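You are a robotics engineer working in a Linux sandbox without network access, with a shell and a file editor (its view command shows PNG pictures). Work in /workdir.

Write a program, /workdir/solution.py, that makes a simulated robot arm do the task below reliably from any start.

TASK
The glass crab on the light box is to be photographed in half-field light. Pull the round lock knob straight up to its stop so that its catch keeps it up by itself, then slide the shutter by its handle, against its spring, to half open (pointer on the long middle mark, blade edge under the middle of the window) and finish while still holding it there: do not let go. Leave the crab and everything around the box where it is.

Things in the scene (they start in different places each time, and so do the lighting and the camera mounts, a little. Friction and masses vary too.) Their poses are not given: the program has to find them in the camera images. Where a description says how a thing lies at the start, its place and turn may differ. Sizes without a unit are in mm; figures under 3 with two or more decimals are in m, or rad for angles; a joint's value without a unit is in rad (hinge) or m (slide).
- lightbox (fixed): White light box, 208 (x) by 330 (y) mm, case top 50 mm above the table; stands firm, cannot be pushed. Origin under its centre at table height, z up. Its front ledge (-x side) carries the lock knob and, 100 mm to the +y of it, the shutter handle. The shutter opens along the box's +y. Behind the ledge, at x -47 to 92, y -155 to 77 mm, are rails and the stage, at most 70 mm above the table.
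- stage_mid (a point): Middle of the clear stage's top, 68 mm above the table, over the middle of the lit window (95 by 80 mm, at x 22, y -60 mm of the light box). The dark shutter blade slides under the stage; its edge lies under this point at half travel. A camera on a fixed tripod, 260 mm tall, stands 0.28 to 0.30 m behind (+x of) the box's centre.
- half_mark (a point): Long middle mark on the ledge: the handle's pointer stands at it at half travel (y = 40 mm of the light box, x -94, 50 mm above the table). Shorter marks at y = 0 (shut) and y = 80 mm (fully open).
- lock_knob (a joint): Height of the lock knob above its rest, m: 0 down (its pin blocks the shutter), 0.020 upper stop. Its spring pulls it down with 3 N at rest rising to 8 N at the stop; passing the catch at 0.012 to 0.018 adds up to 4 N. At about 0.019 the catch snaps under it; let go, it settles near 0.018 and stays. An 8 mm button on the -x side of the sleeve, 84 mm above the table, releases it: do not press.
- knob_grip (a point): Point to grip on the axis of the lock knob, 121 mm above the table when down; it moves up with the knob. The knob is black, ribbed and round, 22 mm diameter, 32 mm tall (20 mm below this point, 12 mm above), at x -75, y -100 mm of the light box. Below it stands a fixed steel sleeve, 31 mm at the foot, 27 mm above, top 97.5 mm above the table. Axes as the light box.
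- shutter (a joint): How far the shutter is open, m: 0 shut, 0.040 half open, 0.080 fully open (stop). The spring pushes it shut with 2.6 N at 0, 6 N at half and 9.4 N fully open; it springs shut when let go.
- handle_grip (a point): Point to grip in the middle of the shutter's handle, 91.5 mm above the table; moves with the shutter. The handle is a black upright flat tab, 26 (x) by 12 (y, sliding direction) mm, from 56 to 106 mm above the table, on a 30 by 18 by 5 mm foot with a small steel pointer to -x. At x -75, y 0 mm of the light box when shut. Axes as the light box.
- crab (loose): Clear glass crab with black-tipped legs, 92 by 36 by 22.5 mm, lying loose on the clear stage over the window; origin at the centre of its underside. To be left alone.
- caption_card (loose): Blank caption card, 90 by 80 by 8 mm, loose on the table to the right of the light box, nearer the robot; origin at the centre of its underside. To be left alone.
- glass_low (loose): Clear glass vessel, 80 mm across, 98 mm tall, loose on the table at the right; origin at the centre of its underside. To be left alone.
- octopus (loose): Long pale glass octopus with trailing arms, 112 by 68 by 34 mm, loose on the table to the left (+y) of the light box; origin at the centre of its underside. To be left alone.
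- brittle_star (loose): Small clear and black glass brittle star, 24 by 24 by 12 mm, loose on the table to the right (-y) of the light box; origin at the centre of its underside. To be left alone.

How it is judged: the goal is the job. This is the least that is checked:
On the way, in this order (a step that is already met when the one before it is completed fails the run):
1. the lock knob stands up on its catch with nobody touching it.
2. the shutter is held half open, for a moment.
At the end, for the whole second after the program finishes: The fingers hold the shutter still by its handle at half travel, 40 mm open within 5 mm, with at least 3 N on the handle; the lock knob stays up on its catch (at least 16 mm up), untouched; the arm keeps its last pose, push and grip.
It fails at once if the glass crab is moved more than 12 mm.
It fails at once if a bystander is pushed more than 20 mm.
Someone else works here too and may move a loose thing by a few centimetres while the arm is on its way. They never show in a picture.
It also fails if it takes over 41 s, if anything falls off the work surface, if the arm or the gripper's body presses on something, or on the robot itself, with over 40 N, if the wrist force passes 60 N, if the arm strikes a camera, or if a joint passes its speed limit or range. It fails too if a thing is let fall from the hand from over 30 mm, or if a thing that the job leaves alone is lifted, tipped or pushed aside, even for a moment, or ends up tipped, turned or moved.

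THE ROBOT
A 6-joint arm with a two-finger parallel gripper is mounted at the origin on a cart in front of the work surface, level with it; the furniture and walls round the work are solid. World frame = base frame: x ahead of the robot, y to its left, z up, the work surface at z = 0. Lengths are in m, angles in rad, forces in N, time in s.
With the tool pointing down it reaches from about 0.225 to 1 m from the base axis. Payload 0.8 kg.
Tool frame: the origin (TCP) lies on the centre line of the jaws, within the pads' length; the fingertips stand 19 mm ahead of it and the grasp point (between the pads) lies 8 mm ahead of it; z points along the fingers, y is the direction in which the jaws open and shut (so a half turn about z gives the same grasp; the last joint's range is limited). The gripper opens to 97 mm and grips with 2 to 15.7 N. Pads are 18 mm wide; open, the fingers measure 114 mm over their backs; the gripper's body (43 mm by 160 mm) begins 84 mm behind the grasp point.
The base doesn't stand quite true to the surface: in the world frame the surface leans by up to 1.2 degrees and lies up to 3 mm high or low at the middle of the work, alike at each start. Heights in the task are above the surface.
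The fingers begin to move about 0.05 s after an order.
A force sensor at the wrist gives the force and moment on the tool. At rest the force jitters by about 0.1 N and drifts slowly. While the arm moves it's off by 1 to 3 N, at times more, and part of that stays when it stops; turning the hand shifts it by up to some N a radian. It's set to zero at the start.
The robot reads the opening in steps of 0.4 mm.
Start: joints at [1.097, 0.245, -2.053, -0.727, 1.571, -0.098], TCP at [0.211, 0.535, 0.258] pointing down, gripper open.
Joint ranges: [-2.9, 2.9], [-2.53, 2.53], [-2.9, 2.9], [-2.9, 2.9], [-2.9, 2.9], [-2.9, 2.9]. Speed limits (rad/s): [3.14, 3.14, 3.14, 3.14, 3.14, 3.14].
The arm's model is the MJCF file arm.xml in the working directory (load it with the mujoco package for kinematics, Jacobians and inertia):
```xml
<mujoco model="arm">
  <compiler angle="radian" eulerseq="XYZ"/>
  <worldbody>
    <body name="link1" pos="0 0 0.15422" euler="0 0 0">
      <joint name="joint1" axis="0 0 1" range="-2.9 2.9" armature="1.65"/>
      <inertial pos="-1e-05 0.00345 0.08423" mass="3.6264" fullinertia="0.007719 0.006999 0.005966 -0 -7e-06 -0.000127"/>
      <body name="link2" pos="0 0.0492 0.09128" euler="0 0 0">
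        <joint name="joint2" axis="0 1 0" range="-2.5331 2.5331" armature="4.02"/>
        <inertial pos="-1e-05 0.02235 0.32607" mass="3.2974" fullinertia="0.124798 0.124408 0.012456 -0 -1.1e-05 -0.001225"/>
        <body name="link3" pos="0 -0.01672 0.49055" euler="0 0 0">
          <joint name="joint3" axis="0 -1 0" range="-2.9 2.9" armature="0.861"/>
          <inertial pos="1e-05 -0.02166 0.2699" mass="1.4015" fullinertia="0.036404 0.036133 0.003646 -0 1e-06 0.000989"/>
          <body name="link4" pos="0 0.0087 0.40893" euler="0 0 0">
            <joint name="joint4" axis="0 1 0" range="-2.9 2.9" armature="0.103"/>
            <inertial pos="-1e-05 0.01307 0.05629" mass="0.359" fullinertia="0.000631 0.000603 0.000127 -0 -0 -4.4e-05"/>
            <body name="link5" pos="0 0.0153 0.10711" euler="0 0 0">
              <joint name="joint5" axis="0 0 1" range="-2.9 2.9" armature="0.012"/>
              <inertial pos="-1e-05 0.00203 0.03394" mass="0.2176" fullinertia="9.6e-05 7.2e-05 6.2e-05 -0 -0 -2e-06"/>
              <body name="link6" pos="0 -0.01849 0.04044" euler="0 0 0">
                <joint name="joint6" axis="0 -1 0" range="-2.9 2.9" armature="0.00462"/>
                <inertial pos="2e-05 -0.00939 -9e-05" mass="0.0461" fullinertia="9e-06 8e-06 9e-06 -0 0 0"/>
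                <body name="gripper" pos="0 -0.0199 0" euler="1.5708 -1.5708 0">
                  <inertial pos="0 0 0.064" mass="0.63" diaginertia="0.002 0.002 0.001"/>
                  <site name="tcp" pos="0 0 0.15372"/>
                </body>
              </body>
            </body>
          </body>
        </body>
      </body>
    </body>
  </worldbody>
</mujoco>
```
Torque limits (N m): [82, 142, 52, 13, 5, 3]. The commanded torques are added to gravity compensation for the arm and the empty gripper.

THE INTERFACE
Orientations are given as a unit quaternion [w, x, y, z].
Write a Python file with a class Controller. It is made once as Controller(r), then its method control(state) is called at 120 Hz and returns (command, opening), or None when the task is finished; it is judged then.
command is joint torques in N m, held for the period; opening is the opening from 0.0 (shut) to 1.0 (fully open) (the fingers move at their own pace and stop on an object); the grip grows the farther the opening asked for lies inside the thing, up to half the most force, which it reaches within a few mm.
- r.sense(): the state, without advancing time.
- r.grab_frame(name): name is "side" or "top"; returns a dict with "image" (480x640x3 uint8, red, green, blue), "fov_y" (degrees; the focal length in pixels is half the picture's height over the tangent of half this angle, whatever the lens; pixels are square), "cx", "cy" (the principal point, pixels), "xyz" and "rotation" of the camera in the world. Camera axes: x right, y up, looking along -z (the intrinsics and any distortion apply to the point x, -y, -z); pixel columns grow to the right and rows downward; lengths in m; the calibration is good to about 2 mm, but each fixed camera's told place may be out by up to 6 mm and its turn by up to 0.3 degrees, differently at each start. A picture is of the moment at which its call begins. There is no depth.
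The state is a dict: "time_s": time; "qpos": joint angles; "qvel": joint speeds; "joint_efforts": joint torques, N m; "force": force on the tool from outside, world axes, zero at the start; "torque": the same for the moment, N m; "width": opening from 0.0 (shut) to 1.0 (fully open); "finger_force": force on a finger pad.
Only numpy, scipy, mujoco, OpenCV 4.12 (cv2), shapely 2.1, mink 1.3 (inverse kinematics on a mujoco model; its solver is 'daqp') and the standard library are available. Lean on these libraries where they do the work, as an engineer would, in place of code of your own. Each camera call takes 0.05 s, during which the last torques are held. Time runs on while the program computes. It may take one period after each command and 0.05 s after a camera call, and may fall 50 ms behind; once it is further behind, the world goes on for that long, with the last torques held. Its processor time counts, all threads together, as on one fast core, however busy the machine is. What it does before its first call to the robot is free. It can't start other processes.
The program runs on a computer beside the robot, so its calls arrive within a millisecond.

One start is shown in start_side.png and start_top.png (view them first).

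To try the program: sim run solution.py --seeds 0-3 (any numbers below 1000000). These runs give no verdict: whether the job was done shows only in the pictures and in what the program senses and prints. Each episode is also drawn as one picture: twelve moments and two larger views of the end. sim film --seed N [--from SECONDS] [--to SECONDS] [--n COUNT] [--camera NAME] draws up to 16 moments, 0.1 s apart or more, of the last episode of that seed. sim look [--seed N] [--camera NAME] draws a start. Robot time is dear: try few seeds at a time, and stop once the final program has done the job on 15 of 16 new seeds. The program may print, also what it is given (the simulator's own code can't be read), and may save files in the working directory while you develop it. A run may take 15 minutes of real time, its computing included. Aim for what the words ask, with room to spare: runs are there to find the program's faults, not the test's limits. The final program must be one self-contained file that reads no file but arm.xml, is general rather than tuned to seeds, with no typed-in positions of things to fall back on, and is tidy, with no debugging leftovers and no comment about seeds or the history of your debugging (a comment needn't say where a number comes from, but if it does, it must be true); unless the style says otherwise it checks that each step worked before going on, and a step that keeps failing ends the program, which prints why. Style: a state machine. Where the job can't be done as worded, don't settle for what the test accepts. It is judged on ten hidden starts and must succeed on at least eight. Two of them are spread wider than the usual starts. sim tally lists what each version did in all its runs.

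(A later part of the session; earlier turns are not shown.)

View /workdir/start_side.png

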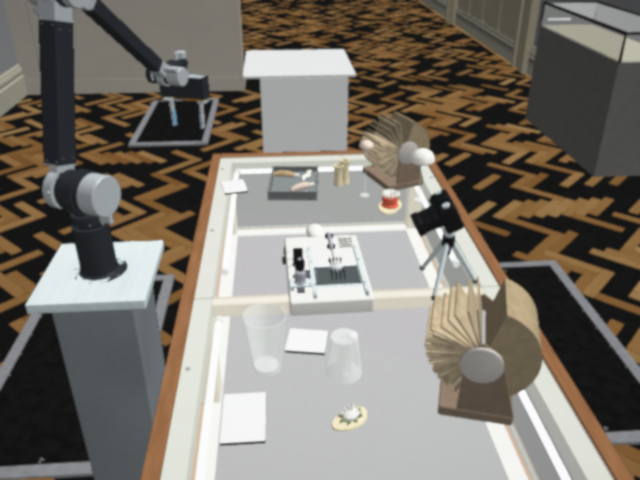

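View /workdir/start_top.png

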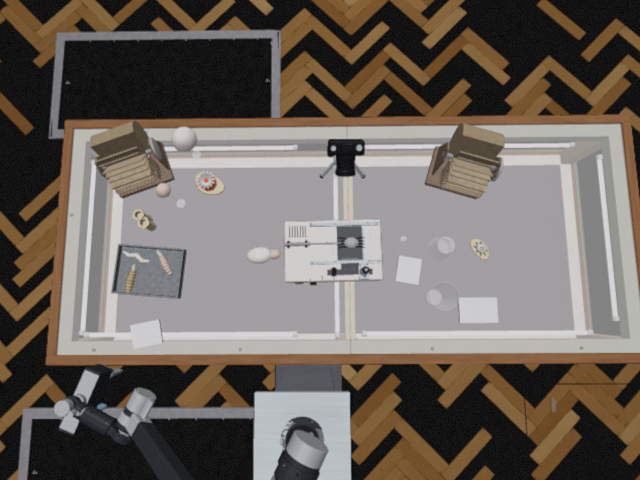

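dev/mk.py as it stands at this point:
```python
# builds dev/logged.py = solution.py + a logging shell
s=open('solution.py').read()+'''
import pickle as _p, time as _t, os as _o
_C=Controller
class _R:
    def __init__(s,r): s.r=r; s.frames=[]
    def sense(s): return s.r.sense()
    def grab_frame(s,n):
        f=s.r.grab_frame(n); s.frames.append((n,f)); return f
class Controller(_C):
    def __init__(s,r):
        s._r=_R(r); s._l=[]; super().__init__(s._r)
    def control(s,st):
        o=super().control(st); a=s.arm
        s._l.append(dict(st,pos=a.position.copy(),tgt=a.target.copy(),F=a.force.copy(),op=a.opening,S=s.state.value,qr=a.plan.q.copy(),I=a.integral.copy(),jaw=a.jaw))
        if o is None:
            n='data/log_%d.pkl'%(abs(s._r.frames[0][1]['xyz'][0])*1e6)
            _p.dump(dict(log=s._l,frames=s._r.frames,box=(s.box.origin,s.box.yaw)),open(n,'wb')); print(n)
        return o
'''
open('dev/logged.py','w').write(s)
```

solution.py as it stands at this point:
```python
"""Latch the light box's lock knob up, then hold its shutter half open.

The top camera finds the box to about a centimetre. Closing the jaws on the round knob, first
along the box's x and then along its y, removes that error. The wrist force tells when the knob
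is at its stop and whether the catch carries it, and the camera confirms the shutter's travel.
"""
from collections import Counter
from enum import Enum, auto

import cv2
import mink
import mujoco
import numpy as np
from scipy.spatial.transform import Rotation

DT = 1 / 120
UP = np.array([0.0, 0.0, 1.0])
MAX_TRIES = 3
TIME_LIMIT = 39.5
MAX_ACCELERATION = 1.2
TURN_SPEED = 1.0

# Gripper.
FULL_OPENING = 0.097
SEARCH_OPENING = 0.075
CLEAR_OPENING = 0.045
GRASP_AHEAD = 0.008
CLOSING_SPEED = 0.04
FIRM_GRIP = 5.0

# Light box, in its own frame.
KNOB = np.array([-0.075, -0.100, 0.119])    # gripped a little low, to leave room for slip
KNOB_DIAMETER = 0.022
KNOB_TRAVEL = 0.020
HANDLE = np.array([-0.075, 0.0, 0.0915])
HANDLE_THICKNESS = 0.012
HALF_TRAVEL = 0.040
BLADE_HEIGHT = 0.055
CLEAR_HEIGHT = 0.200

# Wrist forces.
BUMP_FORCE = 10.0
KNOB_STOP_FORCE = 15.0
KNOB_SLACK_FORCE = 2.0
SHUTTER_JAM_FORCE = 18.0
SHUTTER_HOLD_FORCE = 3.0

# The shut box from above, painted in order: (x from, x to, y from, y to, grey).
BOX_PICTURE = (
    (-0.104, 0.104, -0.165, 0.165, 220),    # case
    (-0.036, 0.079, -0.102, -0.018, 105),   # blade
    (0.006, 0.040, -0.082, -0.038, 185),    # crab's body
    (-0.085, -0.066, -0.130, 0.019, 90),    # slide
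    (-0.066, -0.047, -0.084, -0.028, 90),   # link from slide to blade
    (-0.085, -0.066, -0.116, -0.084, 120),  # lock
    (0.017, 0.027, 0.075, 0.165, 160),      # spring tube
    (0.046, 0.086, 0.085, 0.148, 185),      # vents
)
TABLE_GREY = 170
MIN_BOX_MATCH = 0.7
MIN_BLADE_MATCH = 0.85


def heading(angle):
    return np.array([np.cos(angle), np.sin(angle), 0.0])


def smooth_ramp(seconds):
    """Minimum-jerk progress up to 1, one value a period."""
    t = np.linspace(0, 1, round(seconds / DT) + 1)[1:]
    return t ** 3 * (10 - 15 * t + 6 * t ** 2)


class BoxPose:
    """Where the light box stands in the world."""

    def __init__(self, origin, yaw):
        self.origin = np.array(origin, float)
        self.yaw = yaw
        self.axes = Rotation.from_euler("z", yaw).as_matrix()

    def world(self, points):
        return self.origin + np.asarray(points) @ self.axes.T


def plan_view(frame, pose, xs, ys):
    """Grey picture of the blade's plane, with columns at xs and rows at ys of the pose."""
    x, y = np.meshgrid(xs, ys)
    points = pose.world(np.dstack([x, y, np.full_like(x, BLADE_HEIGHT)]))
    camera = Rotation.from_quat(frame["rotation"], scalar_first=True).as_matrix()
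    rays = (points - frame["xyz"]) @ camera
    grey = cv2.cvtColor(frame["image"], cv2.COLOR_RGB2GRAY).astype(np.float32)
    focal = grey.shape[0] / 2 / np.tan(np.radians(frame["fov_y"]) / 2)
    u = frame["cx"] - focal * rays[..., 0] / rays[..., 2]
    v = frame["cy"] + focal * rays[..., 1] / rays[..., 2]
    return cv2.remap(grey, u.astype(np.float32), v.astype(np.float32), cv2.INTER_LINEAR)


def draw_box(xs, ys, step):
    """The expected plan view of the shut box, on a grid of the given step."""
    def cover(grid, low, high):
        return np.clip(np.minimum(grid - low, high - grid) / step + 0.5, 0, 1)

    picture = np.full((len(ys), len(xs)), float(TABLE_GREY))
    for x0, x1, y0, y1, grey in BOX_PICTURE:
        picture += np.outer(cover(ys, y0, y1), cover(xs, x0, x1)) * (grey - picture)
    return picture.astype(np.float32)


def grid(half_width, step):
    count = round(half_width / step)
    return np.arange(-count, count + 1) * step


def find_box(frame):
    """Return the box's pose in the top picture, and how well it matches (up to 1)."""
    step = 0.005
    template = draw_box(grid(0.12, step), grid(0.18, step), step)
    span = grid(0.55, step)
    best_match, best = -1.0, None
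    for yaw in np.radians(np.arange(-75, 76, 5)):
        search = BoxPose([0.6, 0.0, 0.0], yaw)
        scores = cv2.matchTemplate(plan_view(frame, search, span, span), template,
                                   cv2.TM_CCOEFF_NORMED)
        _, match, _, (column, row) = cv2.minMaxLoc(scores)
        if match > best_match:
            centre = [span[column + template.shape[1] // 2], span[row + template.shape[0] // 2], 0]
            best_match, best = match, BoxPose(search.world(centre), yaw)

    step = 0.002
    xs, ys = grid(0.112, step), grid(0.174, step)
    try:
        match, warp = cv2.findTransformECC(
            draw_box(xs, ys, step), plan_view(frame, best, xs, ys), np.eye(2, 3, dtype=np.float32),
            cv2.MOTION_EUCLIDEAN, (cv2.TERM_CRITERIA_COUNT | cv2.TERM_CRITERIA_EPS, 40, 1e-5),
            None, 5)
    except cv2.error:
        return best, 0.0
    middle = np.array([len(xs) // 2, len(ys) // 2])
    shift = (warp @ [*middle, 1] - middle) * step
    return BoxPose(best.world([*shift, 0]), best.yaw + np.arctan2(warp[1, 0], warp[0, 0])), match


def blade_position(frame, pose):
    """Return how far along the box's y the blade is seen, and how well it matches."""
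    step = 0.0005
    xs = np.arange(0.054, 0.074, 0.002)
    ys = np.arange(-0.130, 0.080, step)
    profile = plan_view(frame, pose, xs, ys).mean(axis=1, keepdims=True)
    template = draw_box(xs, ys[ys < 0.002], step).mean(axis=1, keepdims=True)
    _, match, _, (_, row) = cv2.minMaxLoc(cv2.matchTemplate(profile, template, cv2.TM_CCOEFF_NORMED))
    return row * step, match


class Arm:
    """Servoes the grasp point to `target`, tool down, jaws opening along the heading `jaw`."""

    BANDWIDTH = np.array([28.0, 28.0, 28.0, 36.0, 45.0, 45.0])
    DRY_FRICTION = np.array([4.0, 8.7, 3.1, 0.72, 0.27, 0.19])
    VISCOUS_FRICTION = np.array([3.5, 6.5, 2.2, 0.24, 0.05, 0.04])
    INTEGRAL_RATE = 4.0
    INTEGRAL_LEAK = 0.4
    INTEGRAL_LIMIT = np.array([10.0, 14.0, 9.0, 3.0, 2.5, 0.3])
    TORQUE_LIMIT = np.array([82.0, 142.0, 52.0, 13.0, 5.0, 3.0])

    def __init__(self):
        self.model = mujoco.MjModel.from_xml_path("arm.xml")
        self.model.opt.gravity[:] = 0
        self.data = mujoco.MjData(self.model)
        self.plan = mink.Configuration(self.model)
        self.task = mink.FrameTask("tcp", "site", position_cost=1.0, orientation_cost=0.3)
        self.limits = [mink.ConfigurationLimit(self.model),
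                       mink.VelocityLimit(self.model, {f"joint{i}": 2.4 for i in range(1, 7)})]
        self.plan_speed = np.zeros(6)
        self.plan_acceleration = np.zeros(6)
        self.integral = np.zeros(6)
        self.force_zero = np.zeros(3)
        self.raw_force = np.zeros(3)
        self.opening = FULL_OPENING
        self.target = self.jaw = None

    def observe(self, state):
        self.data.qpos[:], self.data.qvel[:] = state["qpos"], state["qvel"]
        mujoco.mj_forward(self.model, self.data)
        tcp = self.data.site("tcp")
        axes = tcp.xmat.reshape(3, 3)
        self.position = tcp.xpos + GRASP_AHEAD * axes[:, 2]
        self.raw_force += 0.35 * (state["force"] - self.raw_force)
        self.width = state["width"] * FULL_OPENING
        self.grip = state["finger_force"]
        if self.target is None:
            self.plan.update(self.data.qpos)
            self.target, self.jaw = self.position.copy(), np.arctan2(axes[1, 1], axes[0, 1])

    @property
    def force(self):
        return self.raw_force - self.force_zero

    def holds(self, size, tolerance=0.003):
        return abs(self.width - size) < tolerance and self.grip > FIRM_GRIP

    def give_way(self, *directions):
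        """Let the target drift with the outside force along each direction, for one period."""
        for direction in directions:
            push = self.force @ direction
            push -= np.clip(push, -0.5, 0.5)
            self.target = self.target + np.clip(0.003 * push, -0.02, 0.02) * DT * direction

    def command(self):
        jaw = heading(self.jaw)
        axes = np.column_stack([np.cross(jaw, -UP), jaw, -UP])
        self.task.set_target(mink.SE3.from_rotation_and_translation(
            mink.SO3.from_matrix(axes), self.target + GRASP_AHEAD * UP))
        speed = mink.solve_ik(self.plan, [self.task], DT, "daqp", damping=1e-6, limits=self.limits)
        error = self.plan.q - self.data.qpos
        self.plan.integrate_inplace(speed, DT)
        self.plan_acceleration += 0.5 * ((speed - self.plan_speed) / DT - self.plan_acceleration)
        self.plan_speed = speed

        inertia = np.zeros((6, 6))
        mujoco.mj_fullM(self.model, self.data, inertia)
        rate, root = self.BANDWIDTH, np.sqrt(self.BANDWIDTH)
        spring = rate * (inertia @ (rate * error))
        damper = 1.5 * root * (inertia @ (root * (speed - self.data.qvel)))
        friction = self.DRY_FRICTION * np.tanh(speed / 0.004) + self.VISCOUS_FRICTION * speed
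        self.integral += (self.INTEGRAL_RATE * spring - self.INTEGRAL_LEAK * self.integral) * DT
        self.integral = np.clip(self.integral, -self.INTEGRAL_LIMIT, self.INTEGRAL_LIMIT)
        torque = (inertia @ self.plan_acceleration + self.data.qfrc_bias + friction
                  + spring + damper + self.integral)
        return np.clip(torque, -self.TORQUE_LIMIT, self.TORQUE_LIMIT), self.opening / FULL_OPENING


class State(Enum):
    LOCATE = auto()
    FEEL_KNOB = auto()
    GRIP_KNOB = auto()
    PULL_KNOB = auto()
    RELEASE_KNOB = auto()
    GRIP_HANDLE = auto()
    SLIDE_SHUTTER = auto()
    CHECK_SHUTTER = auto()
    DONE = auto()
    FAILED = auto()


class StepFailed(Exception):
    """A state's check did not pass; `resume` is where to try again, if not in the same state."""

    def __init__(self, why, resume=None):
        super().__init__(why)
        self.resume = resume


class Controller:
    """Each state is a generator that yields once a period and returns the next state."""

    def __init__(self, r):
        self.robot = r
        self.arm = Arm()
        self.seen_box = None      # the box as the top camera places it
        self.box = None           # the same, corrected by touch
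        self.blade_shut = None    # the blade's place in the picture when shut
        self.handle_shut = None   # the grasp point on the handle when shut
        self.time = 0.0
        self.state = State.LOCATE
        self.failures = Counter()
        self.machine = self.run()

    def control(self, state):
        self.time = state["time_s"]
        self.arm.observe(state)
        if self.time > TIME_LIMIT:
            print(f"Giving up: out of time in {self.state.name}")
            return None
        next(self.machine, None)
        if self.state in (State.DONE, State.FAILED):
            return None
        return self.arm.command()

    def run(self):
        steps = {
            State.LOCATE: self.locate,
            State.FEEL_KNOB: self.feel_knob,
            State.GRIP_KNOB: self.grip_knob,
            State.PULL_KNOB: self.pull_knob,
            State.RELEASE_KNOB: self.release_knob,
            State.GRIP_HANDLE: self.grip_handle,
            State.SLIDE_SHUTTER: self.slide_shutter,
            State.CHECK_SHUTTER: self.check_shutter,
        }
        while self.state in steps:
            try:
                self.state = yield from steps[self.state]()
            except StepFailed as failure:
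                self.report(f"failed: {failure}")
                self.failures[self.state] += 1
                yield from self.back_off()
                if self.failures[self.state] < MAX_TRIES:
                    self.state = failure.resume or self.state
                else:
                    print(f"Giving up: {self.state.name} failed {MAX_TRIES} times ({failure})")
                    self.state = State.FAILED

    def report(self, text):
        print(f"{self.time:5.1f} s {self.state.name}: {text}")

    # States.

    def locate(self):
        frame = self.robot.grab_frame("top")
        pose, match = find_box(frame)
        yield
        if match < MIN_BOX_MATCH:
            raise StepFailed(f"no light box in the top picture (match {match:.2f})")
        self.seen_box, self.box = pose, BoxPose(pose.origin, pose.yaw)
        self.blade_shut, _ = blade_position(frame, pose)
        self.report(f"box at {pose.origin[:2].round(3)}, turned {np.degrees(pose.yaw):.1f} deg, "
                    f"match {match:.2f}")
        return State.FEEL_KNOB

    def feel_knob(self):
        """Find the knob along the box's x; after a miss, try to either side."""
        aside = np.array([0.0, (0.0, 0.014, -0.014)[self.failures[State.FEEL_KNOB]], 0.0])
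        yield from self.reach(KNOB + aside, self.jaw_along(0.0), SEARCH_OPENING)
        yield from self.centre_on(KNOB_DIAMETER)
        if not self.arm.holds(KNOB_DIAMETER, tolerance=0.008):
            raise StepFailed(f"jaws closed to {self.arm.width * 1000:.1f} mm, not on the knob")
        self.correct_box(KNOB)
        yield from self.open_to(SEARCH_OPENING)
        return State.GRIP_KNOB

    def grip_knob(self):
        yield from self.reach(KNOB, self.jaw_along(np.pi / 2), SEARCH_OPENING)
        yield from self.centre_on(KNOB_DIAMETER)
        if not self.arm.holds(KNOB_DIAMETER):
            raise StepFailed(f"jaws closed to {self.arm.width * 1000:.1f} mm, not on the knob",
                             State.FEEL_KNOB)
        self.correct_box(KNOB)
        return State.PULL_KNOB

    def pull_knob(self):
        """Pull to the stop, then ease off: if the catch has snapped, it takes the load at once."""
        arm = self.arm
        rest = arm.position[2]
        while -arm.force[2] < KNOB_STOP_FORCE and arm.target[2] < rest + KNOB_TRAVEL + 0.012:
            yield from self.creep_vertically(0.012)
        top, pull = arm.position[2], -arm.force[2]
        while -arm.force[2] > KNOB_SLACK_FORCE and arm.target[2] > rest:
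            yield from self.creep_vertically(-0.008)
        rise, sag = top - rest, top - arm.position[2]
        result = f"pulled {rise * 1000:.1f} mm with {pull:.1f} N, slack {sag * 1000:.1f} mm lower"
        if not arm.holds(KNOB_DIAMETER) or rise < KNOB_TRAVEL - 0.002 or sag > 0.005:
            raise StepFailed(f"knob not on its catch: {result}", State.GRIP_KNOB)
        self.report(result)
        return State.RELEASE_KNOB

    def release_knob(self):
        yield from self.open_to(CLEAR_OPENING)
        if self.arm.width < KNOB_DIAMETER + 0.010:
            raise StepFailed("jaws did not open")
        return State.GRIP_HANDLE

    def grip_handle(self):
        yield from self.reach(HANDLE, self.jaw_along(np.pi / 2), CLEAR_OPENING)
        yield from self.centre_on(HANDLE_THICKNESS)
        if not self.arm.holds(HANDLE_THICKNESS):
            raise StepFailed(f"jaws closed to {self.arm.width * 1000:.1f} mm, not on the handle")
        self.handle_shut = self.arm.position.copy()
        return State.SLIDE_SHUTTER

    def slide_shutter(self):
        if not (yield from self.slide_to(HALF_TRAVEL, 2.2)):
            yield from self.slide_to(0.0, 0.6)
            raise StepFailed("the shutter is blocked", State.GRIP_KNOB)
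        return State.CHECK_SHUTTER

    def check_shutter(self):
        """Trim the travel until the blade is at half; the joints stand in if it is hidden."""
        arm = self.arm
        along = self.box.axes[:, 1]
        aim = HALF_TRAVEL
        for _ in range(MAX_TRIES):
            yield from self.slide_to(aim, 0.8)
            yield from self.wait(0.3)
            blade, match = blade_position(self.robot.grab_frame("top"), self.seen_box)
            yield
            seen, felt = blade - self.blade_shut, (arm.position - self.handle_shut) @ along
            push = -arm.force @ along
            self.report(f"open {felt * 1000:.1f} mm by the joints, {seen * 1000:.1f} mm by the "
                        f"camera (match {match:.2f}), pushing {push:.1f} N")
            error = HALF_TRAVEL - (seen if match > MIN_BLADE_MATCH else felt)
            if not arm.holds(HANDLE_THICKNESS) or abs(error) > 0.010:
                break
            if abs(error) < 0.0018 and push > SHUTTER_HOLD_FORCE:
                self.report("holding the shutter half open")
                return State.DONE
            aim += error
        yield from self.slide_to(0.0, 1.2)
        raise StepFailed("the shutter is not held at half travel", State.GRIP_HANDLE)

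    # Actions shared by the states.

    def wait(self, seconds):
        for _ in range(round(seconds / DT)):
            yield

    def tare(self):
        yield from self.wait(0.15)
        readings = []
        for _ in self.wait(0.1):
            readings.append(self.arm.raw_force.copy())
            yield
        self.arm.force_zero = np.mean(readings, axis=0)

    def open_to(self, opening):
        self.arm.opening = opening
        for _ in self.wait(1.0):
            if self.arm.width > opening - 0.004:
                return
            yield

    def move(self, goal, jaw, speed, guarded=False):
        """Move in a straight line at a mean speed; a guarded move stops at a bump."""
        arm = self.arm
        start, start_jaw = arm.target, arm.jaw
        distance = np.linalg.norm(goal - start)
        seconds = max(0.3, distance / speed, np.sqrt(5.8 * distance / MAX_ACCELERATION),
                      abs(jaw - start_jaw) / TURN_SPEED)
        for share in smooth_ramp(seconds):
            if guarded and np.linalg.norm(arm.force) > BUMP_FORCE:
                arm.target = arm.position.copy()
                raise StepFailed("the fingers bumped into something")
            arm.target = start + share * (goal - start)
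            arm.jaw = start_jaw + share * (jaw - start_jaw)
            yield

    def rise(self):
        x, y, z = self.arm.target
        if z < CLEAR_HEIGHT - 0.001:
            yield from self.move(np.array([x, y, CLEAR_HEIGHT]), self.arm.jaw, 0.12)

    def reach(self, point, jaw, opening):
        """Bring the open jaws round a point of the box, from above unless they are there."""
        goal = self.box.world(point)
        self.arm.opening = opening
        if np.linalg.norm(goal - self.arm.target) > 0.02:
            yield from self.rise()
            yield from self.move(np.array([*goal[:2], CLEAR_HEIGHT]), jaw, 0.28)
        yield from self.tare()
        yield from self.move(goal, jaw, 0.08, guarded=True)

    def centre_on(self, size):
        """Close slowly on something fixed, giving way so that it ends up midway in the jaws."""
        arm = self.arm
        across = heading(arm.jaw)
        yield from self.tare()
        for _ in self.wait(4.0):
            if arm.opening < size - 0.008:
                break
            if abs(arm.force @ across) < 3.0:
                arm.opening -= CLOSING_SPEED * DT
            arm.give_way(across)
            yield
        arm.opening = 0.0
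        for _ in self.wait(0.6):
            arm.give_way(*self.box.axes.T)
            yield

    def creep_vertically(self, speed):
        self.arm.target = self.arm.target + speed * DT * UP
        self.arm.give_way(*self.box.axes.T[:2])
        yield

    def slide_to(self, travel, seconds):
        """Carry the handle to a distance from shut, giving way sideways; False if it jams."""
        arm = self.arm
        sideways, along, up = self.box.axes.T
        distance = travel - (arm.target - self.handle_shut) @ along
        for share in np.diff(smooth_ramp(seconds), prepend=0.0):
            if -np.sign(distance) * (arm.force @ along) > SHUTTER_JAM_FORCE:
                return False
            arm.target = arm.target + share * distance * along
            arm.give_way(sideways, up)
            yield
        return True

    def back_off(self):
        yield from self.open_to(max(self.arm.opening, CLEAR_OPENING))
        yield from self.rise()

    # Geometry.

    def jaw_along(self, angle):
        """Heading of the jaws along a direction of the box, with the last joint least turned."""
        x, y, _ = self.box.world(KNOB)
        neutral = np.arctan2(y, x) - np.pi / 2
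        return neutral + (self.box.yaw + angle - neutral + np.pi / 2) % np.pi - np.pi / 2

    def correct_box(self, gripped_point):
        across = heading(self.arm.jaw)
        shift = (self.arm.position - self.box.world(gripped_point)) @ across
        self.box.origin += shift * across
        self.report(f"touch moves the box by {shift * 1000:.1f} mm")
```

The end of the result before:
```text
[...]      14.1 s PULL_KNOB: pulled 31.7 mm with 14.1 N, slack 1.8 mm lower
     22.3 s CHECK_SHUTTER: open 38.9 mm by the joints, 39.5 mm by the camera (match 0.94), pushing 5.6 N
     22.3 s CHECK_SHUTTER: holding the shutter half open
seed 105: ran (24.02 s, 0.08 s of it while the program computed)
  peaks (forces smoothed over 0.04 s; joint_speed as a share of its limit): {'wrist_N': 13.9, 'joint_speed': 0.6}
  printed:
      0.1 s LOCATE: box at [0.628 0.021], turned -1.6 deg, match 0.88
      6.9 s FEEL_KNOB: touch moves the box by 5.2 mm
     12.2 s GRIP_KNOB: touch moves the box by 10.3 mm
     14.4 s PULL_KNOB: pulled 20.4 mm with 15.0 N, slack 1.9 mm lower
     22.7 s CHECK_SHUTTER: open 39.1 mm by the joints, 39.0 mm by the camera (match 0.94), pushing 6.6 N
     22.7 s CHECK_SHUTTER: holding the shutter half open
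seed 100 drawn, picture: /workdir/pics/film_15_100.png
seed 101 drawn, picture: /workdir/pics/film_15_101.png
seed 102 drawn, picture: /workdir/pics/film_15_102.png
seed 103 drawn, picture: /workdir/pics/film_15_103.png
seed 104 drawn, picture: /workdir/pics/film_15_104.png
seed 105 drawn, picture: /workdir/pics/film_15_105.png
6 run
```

```bash
cd /workdir; python dev/mk.py; sim run dev/logged.py --seeds 104 | tee /tmp/o; f=$(grep -o 'data/log.*pkl' /tmp/o); cat > dev/pull.py <<'E'
import pickle,sys,numpy as np
for p in sys.argv[1:]:
    L=[l for l in pickle.load(open(p,'rb'))['log'] if l['S']==4]; z0=L[0]['pos'][2]
    print(p,' '.join('%.1f:%.1f'%((l['pos'][2]-z0)*1e3,-l['F'][2]) for l in L[::4]))
E
python dev/pull.py $f data/log_479446.pkl data/log_466068.pkl
```

```text
seed 104: ran (23.77 s, 0.19 s of it while the program computed)
  peaks (forces smoothed over 0.04 s; joint_speed as a share of its limit): {'wrist_N': 14.16, 'joint_speed': 0.6}
  printed:
      0.1 s LOCATE: box at [0.56  0.031], turned -23.8 deg, match 0.91
      6.4 s FEEL_KNOB: touch moves the box by 6.8 mm
     11.0 s GRIP_KNOB: touch moves the box by 0.3 mm
     14.1 s PULL_KNOB: pulled 31.7 mm with 13.9 N, slack 1.8 mm lower
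     22.3 s CHECK_SHUTTER: open 39.0 mm by the joints, 39.5 mm by the camera (match 0.94), pushing 6.2 N
     22.3 s CHECK_SHUTTER: holding the shutter half open
    data/log_454975.pkl
seed 104 drawn, picture: /workdir/pics/film_16_104.png
1 run
data/log_454975.pkl 0.0:0.5 0.6:3.2 1.3:3.7 1.7:4.0 2.1:4.1 2.4:4.4 2.6:4.5 2.9:4.4 3.2:4.3 3.5:4.6 3.9:4.8 4.3:4.9 4.7:4.9 5.1:5.0 5.5:5.0 5.9:5.2 6.3:5.3 6.7:5.4 7.1:5.3 7.5:5.3 7.9:5.4 8.3:5.7 8.8:5.8 9.2:5.8 9.6:6.0 10.1:6.2 10.5:6.2 10.9:6.3 11.3:6.5 11.8:6.5 12.1:6.6 12.6:6.9 13.0:8.0 13.3:9.3 13.6:10.3 14.0:10.6 14.4:11.0 14.8:11.2 15.1:11.5 15.5:10.8 16.1:7.9 16.5:7.9 17.0:8.0 17.4:8.2 17.8:8.3 18.2:8.0 18.6:8.3 19.0:8.1 19.5:8.1 19.8:8.6 20.2:10.6 20.4:13.5 20.6:13.9 20.9:13.9 21.3:13.9 21.7:13.8 22.1:14.2 22.5:13.9 22.9:14.0 23.3:14.0 23.7:14.0 24.1:14.0 24.5:13.8 25.0:14.1 25.4:14.0 25.8:13.9 26.3:14.0 26.7:14.2 27.1:14.3 27.5:14.2 28.0:14.0 28.4:14.2 28.8:14.1 29.2:14.1 29.6:14.2 30.1:14.3 30.5:14.1 30.9:14.0 31.3:14.1 31.7:13.9 31.6:10.3 31.6:8.8 31.6:8.6 31.6:8.4 31.4:8.2 31.2:8.0 30.9:8.1 30.6:8.3 30.3:8.1 30.0:6.9 29.9:3.2
data/log_479446.pkl 0.0:0.0 0.0:1.4 0.0:1.4 0.1:3.0 0.4:3.8 0.8:4.1 1.4:4.2 1.9:4.4 2.4:4.6 2.9:4.2 3.4:4.3 3.8:4.4 4.3:4.3 4.8:4.6 5.2:4.8 5.6:4.8 6.0:4.8 6.5:4.7 6.9:4.9 7.3:5.0 7.7:5.4 8.2:5.6 8.6:5.8 8.9:6.1 9.4:6.0 9.8:6.0 10.2:6.2 10.6:6.2 11.0:6.3 11.4:6.6 11.8:6.6 12.2:6.6 12.6:6.9 12.9:7.7 13.2:9.0 13.5:10.1 13.8:10.6 14.1:10.8 14.4:11.2 14.8:11.5 15.2:11.7 15.6:11.0 16.3:8.1 16.8:8.3 17.2:8.2 17.6:8.7 18.1:8.7 18.5:8.6 18.9:8.9 19.3:8.7 19.6:9.0 20.0:9.4 20.2:12.7 20.3:15.6 20.1:10.8 20.2:9.3 20.2:9.1 20.2:9.3 20.0:8.7 19.8:8.5 19.6:8.5 19.3:8.3 19.0:7.8 18.7:7.9 18.5:6.5 18.5:4.3 18.4:3.7 18.4:2.8
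data/log_466068.pkl 0.0:0.5 0.5:3.3 1.1:3.5 1.7:3.5 2.1:3.8 2.4:4.2 2.7:4.5 3.1:4.6 3.3:5.0 3.6:5.0 3.8:4.9 4.1:4.9 4.5:5.0 4.8:5.0 5.2:5.1 5.6:5.2 5.9:5.2 6.3:5.3 6.8:5.5 7.2:5.7 7.6:6.0 8.0:6.0 8.4:6.2 8.8:6.1 9.2:5.9 9.6:5.8 10.0:6.1 10.5:6.1 10.9:6.4 11.3:6.4 11.7:6.3 12.1:6.7 12.5:7.1 12.9:7.9 13.2:9.3 13.5:10.4 13.9:10.9 14.2:11.3 14.7:11.4 15.1:11.9 15.5:12.6 16.2:8.4 16.7:8.5 17.3:8.4 17.7:8.8 18.2:8.6 18.5:8.5 18.9:8.6 19.4:8.6 19.8:8.7 20.2:9.5 20.2:14.0 20.2:15.3 20.0:9.8 20.1:8.8 20.1:8.9 19.9:8.5 19.7:8.5 19.4:8.4 19.1:8.2 18.9:8.4 18.6:8.1 18.4:6.2 18.4:3.9 18.4:3.5 18.3:2.9
```

```bash
cd /workdir; python - <<'E'
s=open('solution.py').read()
def rep(a,b):
    global s
    assert s.count(a)==1,a
    s=s.replace(a,b)
rep('''        rest = arm.position[2]
        while -arm.force[2] < KNOB_STOP_FORCE and arm.target[2] < rest + KNOB_TRAVEL + 0.012:
            yield from self.creep_vertically(0.012)
''','''        rest = arm.position[2]
        stop_force = JAM_FORCE
        while -arm.force[2] < stop_force and arm.target[2] < rest + KNOB_TRAVEL + MAX_SLIP:
            # The pull eases past the catch, so the stop shows as a fresh rise from there.
            if arm.position[2] > rest + PAST_CATCH:
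                stop_force = min(stop_force, -arm.force[2] + KNOB_STOP_RISE)
            yield from self.creep_vertically(0.012)
''')
rep('KNOB_STOP_FORCE = 15.0\n','JAM_FORCE = 18.0\nKNOB_STOP_RISE = 3.5\n')
rep('SHUTTER_JAM_FORCE = 18.0\n','')
rep('SHUTTER_JAM_FORCE','JAM_FORCE')
rep('KNOB_TRAVEL = 0.020\n','KNOB_TRAVEL = 0.020\nPAST_CATCH = 0.018\n')
rep('FIRM_GRIP = 5.0\n','FIRM_GRIP = 5.0\nMAX_SLIP = 0.012\n')
rep('''    _, match, _, (_, row) = cv2.minMaxLoc(cv2.matchTemplate(profile, template, cv2.TM_CCOEFF_NORMED))
''','''    scores = cv2.matchTemplate(profile, template, cv2.TM_CCOEFF_NORMED)
    _, match, _, (_, row) = cv2.minMaxLoc(scores)
''')
rep('''        seconds = max(0.3, distance''','''        # A minimum-jerk move peaks at an acceleration of 5.8 * distance / seconds ** 2.
        seconds = max(0.3, distance''')
open('solution.py','w').write(s)
E
sim run solution.py --seeds 104; sim run solution.py --seeds 200-207
```

```text
seed 104: ran (22.66 s, 0.05 s of it while the program computed)
  peaks (forces smoothed over 0.04 s; joint_speed as a share of its limit): {'wrist_N': 11.52, 'joint_speed': 0.6}
  printed:
      0.1 s LOCATE: box at [0.56  0.031], turned -23.8 deg, match 0.91
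      6.4 s FEEL_KNOB: touch moves the box by 6.8 mm
     11.0 s GRIP_KNOB: touch moves the box by 0.3 mm
     13.0 s PULL_KNOB: pulled 20.2 mm with 12.0 N, slack 1.8 mm lower
     21.4 s CHECK_SHUTTER: open 39.1 mm by the joints, 39.5 mm by the camera (match 0.94), pushing 6.3 N
     21.4 s CHECK_SHUTTER: holding the shutter half open
seed 104 drawn, picture: /workdir/pics/film_17_104.png
1 run
seed 200: ran (22.85 s)
  peaks (forces smoothed over 0.04 s; joint_speed as a share of its limit): {'wrist_N': 12.06, 'joint_speed': 0.6}
  printed:
      0.1 s LOCATE: box at [0.556 0.103], turned 14.3 deg, match 0.92
      6.3 s FEEL_KNOB: touch moves the box by -2.1 mm
     11.1 s GRIP_KNOB: touch moves the box by -2.3 mm
     13.2 s PULL_KNOB: pulled 20.2 mm with 12.5 N, slack 1.9 mm lower
     21.6 s CHECK_SHUTTER: open 39.1 mm by the joints, 40.0 mm by the camera (match 0.93), pushing 6.4 N
     21.6 s CHECK_SHUTTER: holding the shutter half open
seed 201: ran (23.33 s, 0.18 s of it while the program computed)
  peaks (forces smoothed over 0.04 s; joint_speed as a share of its limit): {'wrist_N': 11.66, 'joint_speed': 0.6}
  printed:
      0.2 s LOCATE: box at [0.63  0.071], turned 1.9 deg, match 0.92
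      6.6 s FEEL_KNOB: touch moves the box by -0.7 mm
     11.7 s GRIP_KNOB: touch moves the box by 6.3 mm
     13.7 s PULL_KNOB: pulled 20.2 mm with 12.0 N, slack 1.9 mm lower
     22.0 s CHECK_SHUTTER: open 39.3 mm by the joints, 39.5 mm by the camera (match 0.93), pushing 6.6 N
     22.0 s CHECK_SHUTTER: holding the shutter half open
seed 202: ran (23.36 s, 0.12 s of it while the program computed)
  peaks (forces smoothed over 0.04 s; joint_speed as a share of its limit): {'wrist_N': 11.52, 'joint_speed': 0.6}
  printed:
      0.2 s LOCATE: box at [0.595 0.046], turned -4.1 deg, match 0.91
      6.9 s FEEL_KNOB: touch moves the box by 4.2 mm
     11.6 s GRIP_KNOB: touch moves the box by 1.4 mm
     13.7 s PULL_KNOB: pulled 20.2 mm with 12.3 N, slack 1.9 mm lower
     22.1 s CHECK_SHUTTER: open 39.1 mm by the joints, 39.5 mm by the camera (match 0.93), pushing 6.5 N
     22.1 s CHECK_SHUTTER: holding the shutter half open
seed 203: ran (23.74 s, 0.11 s of it while the program computed)
  peaks (forces smoothed over 0.04 s; joint_speed as a share of its limit): {'wrist_N': 12.29, 'joint_speed': 0.6}
  printed:
      0.2 s LOCATE: box at [0.662 0.03 ], turned 17.4 deg, match 0.92
      6.6 s FEEL_KNOB: touch moves the box by 2.2 mm
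     12.0 s GRIP_KNOB: touch moves the box by 11.9 mm
     14.1 s PULL_KNOB: pulled 20.3 mm with 12.4 N, slack 1.9 mm lower
     22.4 s CHECK_SHUTTER: open 39.6 mm by the joints, 40.0 mm by the camera (match 0.94), pushing 5.8 N
     22.4 s CHECK_SHUTTER: holding the shutter half open
seed 204: ran (23.34 s, 0.12 s of it while the program computed)
  peaks (forces smoothed over 0.04 s; joint_speed as a share of its limit): {'wrist_N': 12.09, 'joint_speed': 0.6}
  printed:
      0.2 s LOCATE: box at [0.529 0.048], turned 5.4 deg, match 0.92
      6.7 s FEEL_KNOB: touch moves the box by 4.0 mm
     11.6 s GRIP_KNOB: touch moves the box by -4.8 mm
     13.7 s PULL_KNOB: pulled 20.3 mm with 12.4 N, slack 1.9 mm lower
     22.0 s CHECK_SHUTTER: open 39.0 mm by the joints, 39.5 mm by the camera (match 0.94), pushing 5.9 N
     22.0 s CHECK_SHUTTER: holding the shutter half open
seed 205: ran (22.47 s, 0.05 s of it while the program computed)
  peaks (forces smoothed over 0.04 s; joint_speed as a share of its limit): {'wrist_N': 11.38, 'joint_speed': 0.6}
  printed:
      0.1 s LOCATE: box at [0.662 0.067], turned -10.5 deg, match 0.92
      6.1 s FEEL_KNOB: touch moves the box by 0.4 mm
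     10.8 s GRIP_KNOB: touch moves the box by 2.7 mm
     12.8 s PULL_KNOB: pulled 20.3 mm with 12.3 N, slack 1.9 mm lower
     21.2 s CHECK_SHUTTER: open 38.9 mm by the joints, 39.0 mm by the camera (match 0.94), pushing 6.1 N
     21.2 s CHECK_SHUTTER: holding the shutter half open
seed 206: ran (22.65 s)
  peaks (forces smoothed over 0.04 s; joint_speed as a share of its limit): {'wrist_N': 11.85, 'joint_speed': 0.6}
  printed:
      0.1 s LOCATE: box at [0.677 0.005], turned -15.2 deg, match 0.92
      6.3 s FEEL_KNOB: touch moves the box by 2.0 mm
     11.0 s GRIP_KNOB: touch moves the box by 1.3 mm
     13.0 s PULL_KNOB: pulled 20.2 mm with 12.0 N, slack 1.9 mm lower
     21.4 s CHECK_SHUTTER: open 39.0 mm by the joints, 39.5 mm by the camera (match 0.96), pushing 6.2 N
     21.4 s CHECK_SHUTTER: holding the shutter half open
seed 207: ran (23.77 s, 0.18 s of it while the program computed)
  peaks (forces smoothed over 0.04 s; joint_speed as a share of its limit): {'wrist_N': 11.71, 'joint_speed': 0.6}
  printed:
      0.2 s LOCATE: box at [ 0.678 -0.013], turned -8.6 deg, match 0.92
      7.3 s FEEL_KNOB: touch moves the box by -6.8 mm
     11.9 s GRIP_KNOB: touch moves the box by -2.5 mm
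     14.1 s PULL_KNOB: pulled 20.2 mm with 12.1 N, slack 1.9 mm lower
     22.5 s CHECK_SHUTTER: open 39.1 mm by the joints, 39.5 mm by the camera (match 0.94), pushing 6.5 N
     22.5 s CHECK_SHUTTER: holding the shutter half open
seed 200 drawn, picture: /workdir/pics/film_25_200.png
seed 201 drawn, picture: /workdir/pics/film_25_201.png
seed 202 drawn, picture: /workdir/pics/film_25_202.png
seed 203 drawn, picture: /workdir/pics/film_25_203.png
seed 204 drawn, picture: /workdir/pics/film_25_204.png
seed 205 drawn, picture: /workdir/pics/film_25_205.png
seed 206 drawn, picture: /workdir/pics/film_25_206.png
seed 207 drawn, picture: /workdir/pics/film_25_207.png
8 run
```

```bash
cd /workdir; sim run solution.py --seeds 208-215 | grep -v drawn; sim tally; ls pics | tail -12
```

View /workdir/pics/film_25_203.png

```text
seed 208: ran (22.45 s, 0.09 s of it while the program computed)
  peaks (forces smoothed over 0.04 s; joint_speed as a share of its limit): {'wrist_N': 11.53, 'joint_speed': 0.6}
  printed:
      0.1 s LOCATE: box at [0.692 0.084], turned -13.3 deg, match 0.90
      6.2 s FEEL_KNOB: touch moves the box by 0.7 mm
     10.8 s GRIP_KNOB: touch moves the box by -0.0 mm
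     12.8 s PULL_KNOB: pulled 20.2 mm with 11.8 N, slack 1.9 mm lower
     21.1 s CHECK_SHUTTER: open 39.0 mm by the joints, 40.0 mm by the camera (match 0.94), pushing 6.3 N
     21.1 s CHECK_SHUTTER: holding the shutter half open
seed 209: ran (23.27 s, 0.08 s of it while the program computed)
  peaks (forces smoothed over 0.04 s; joint_speed as a share of its limit): {'wrist_N': 11.95, 'joint_speed': 0.6}
  printed:
      0.1 s LOCATE: box at [ 0.639 -0.02 ], turned 4.3 deg, match 0.92
      6.6 s FEEL_KNOB: touch moves the box by -2.5 mm
     11.5 s GRIP_KNOB: touch moves the box by -3.8 mm
     13.6 s PULL_KNOB: pulled 20.2 mm with 12.2 N, slack 1.9 mm lower
     22.0 s CHECK_SHUTTER: open 39.2 mm by the joints, 40.0 mm by the camera (match 0.95), pushing 6.5 N
     22.0 s CHECK_SHUTTER: holding the shutter half open
seed 210: ran (23.75 s, 0.1 s of it while the program computed)
  peaks (forces smoothed over 0.04 s; joint_speed as a share of its limit): {'wrist_N': 11.74, 'joint_speed': 0.6}
  printed:
      0.2 s LOCATE: box at [ 0.568 -0.051], turned -0.7 deg, match 0.92
      6.6 s FEEL_KNOB: touch moves the box by 1.6 mm
     12.0 s GRIP_KNOB: touch moves the box by -10.0 mm
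     14.1 s PULL_KNOB: pulled 20.3 mm with 12.5 N, slack 1.9 mm lower
     22.4 s CHECK_SHUTTER: open 39.1 mm by the joints, 39.5 mm by the camera (match 0.94), pushing 6.3 N
     22.4 s CHECK_SHUTTER: holding the shutter half open
seed 211: ran (23.02 s, 0.11 s of it while the program computed)
  peaks (forces smoothed over 0.04 s; joint_speed as a share of its limit): {'wrist_N': 11.97, 'joint_speed': 0.6}
  printed:
      0.2 s LOCATE: box at [0.523 0.001], turned 2.5 deg, match 0.92
      6.7 s FEEL_KNOB: touch moves the box by -3.1 mm
     11.3 s GRIP_KNOB: touch moves the box by -0.7 mm
     13.4 s PULL_KNOB: pulled 20.2 mm with 11.9 N, slack 1.9 mm lower
     21.7 s CHECK_SHUTTER: open 39.3 mm by the joints, 40.0 mm by the camera (match 0.94), pushing 6.5 N
     21.7 s CHECK_SHUTTER: holding the shutter half open
seed 212: ran (23.22 s, 0.06 s of it while the program computed)
  peaks (forces smoothed over 0.04 s; joint_speed as a share of its limit): {'wrist_N': 11.65, 'joint_speed': 0.6}
  printed:
      0.1 s LOCATE: box at [ 0.668 -0.029], turned 26.4 deg, match 0.90
      6.8 s FEEL_KNOB: touch moves the box by 2.5 mm
     11.4 s GRIP_KNOB: touch moves the box by 0.7 mm
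     13.6 s PULL_KNOB: pulled 20.2 mm with 11.4 N, slack 1.9 mm lower
     21.9 s CHECK_SHUTTER: open 39.0 mm by the joints, 39.5 mm by the camera (match 0.96), pushing 6.2 N
     21.9 s CHECK_SHUTTER: holding the shutter half open
seed 213: ran (23.56 s, 0.15 s of it while the program computed)
  peaks (forces smoothed over 0.04 s; joint_speed as a share of its limit): {'wrist_N': 11.91, 'joint_speed': 0.6}
  printed:
      0.2 s LOCATE: box at [ 0.664 -0.048], turned -13.9 deg, match 0.89
      6.9 s FEEL_KNOB: touch moves the box by 5.3 mm
     11.8 s GRIP_KNOB: touch moves the box by 5.9 mm
     13.9 s PULL_KNOB: pulled 20.3 mm with 12.4 N, slack 1.9 mm lower
     22.3 s CHECK_SHUTTER: open 39.2 mm by the joints, 40.0 mm by the camera (match 0.95), pushing 6.4 N
     22.3 s CHECK_SHUTTER: holding the shutter half open
seed 214: ran (23.02 s, 0.11 s of it while the program computed)
  peaks (forces smoothed over 0.04 s; joint_speed as a share of its limit): {'wrist_N': 12.02, 'joint_speed': 0.6}
  printed:
      0.2 s LOCATE: box at [ 0.54  -0.028], turned 7.2 deg, match 0.92
      6.7 s FEEL_KNOB: touch moves the box by -3.7 mm
     11.3 s GRIP_KNOB: touch moves the box by -2.1 mm
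     13.4 s PULL_KNOB: pulled 20.2 mm with 12.8 N, slack 1.9 mm lower
     21.7 s CHECK_SHUTTER: open 39.4 mm by the joints, 40.0 mm by the camera (match 0.95), pushing 6.2 N
     21.7 s CHECK_SHUTTER: holding the shutter half open
seed 215: ran (23.84 s, 0.1 s of it while the program computed)
  peaks (forces smoothed over 0.04 s; joint_speed as a share of its limit): {'wrist_N': 12.39, 'joint_speed': 0.6}
  printed:
      0.2 s LOCATE: box at [ 0.638 -0.121], turned 20.5 deg, match 0.89
      6.9 s FEEL_KNOB: touch moves the box by -0.3 mm
     12.0 s GRIP_KNOB: touch moves the box by 5.7 mm
     14.2 s PULL_KNOB: pulled 20.2 mm with 12.9 N, slack 2.0 mm lower
     22.5 s CHECK_SHUTTER: open 39.0 mm by the joints, 39.5 mm by the camera (match 0.93), pushing 6.2 N
     22.5 s CHECK_SHUTTER: holding the shutter half open
8 run
version 1, dev/grab.py: 4 runs, on seeds 0-3; peak wrist force 0 N, highest fall 0 mm, largest shift of a thing to be left alone 0 mm
version 2, dev/logged.py: 1 runs, on seeds 0; peak wrist force 19 N, highest fall 0 mm, largest shift of a thing to be left alone 0 mm
version 3, dev/logged.py: 2 runs, on seeds 1-2; peak wrist force 15 N, highest fall 0 mm, largest shift of a thing to be left alone 0 mm
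version 4, dev/f_offset.py: 1 runs, on seeds 0; peak wrist force 14 N, highest fall 0 mm, largest shift of a thing to be left alone 0 mm
version 5, dev/f_short.py: 1 runs, on seeds 3; peak wrist force 15 N, highest fall 0 mm, largest shift of a thing to be left alone 0 mm
version 6, solution.py: 6 runs, on seeds 100-105; peak wrist force 14 N, highest fall 0 mm, largest shift of a thing to be left alone 0 mm
version 7, dev/logged.py: 1 runs, on seeds 104; peak wrist force 14 N, highest fall 0 mm, largest shift of a thing to be left alone 0 mm
version 8, solution.py as it stands: 17 runs, on seeds 104,200-215; peak wrist force 12 N, highest fall 0 mm, largest shift of a thing to be left alone 0 mm
film_33_214.png
film_33_215.png
film_5_0.png
film_7_1.png
film_7_2.png
film_8_0.png
film_9_3.png
look_1.png
plot.png
rect.png
z_side.png
z_top.png
```

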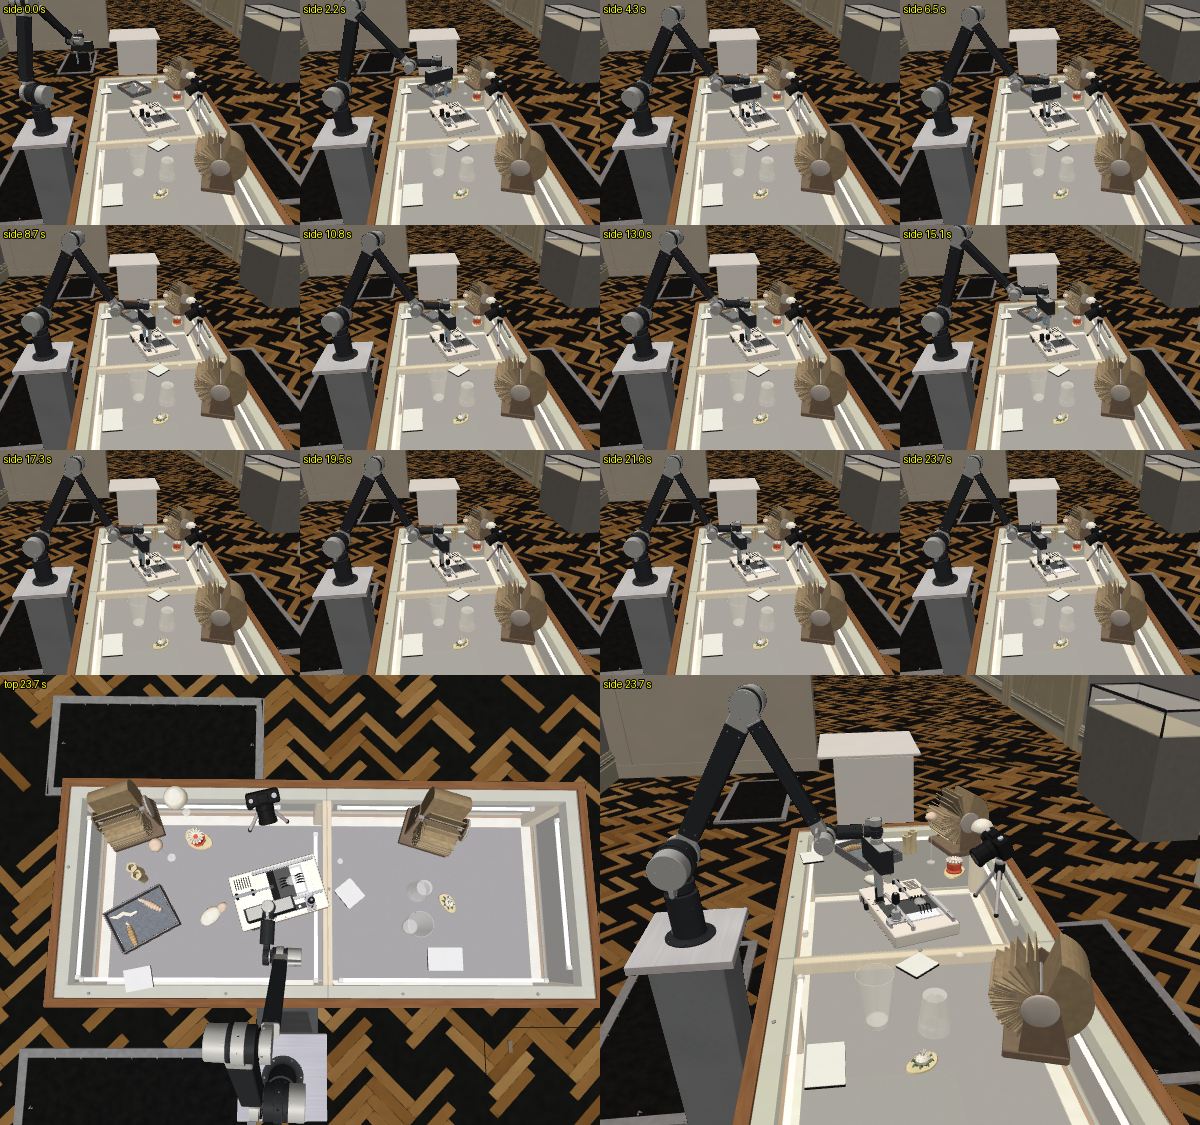

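```bash
cd /workdir; python - <<'E'
import cv2,glob,numpy as np
ims=[cv2.resize(cv2.imread(glob.glob(f'pics/film_*_{s}.png')[0])[830:980,810:990],None,fx=2.2,fy=2.2,interpolation=cv2.INTER_CUBIC) for s in range(200,216)]
cv2.imwrite('pics/ends.png',np.vstack([np.hstack(ims[i:i+4]) for i in range(0,16,4)]))
E
```

View /workdir/pics/ends.png

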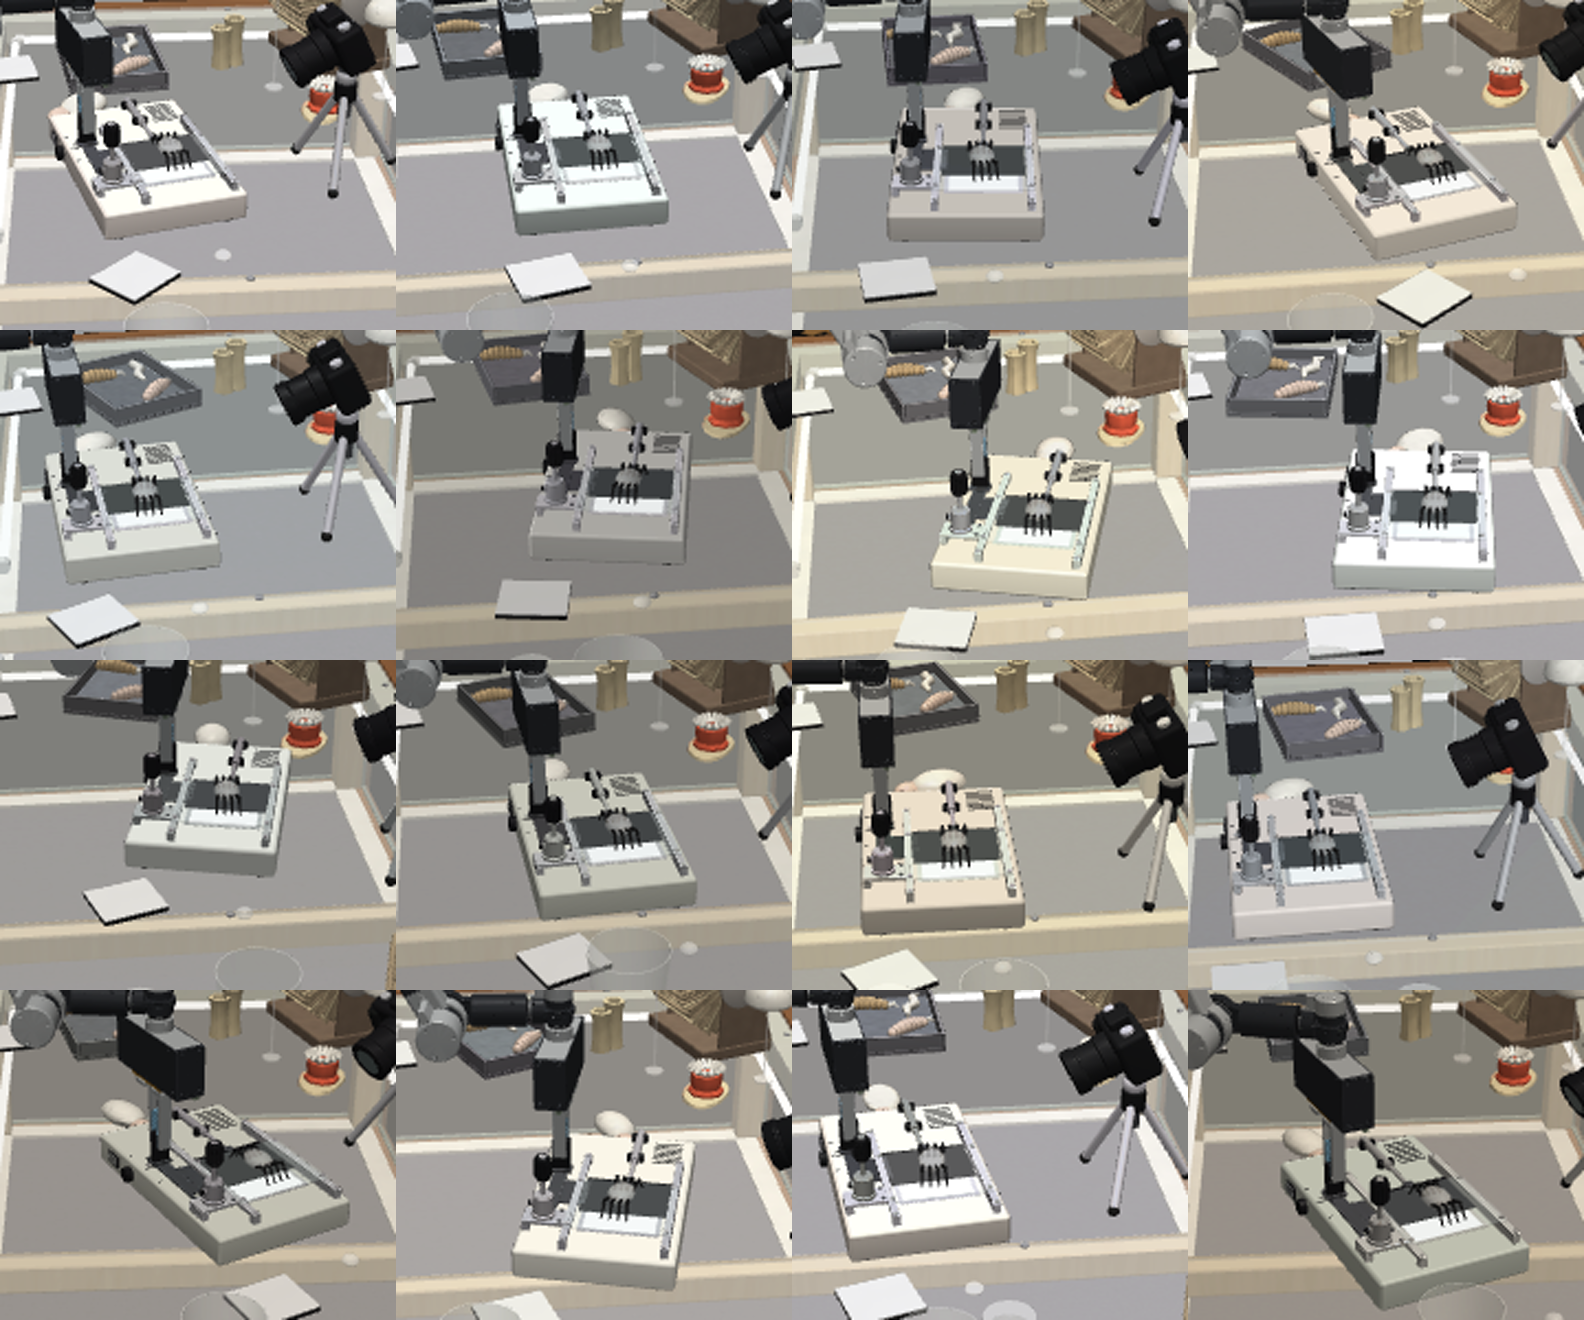

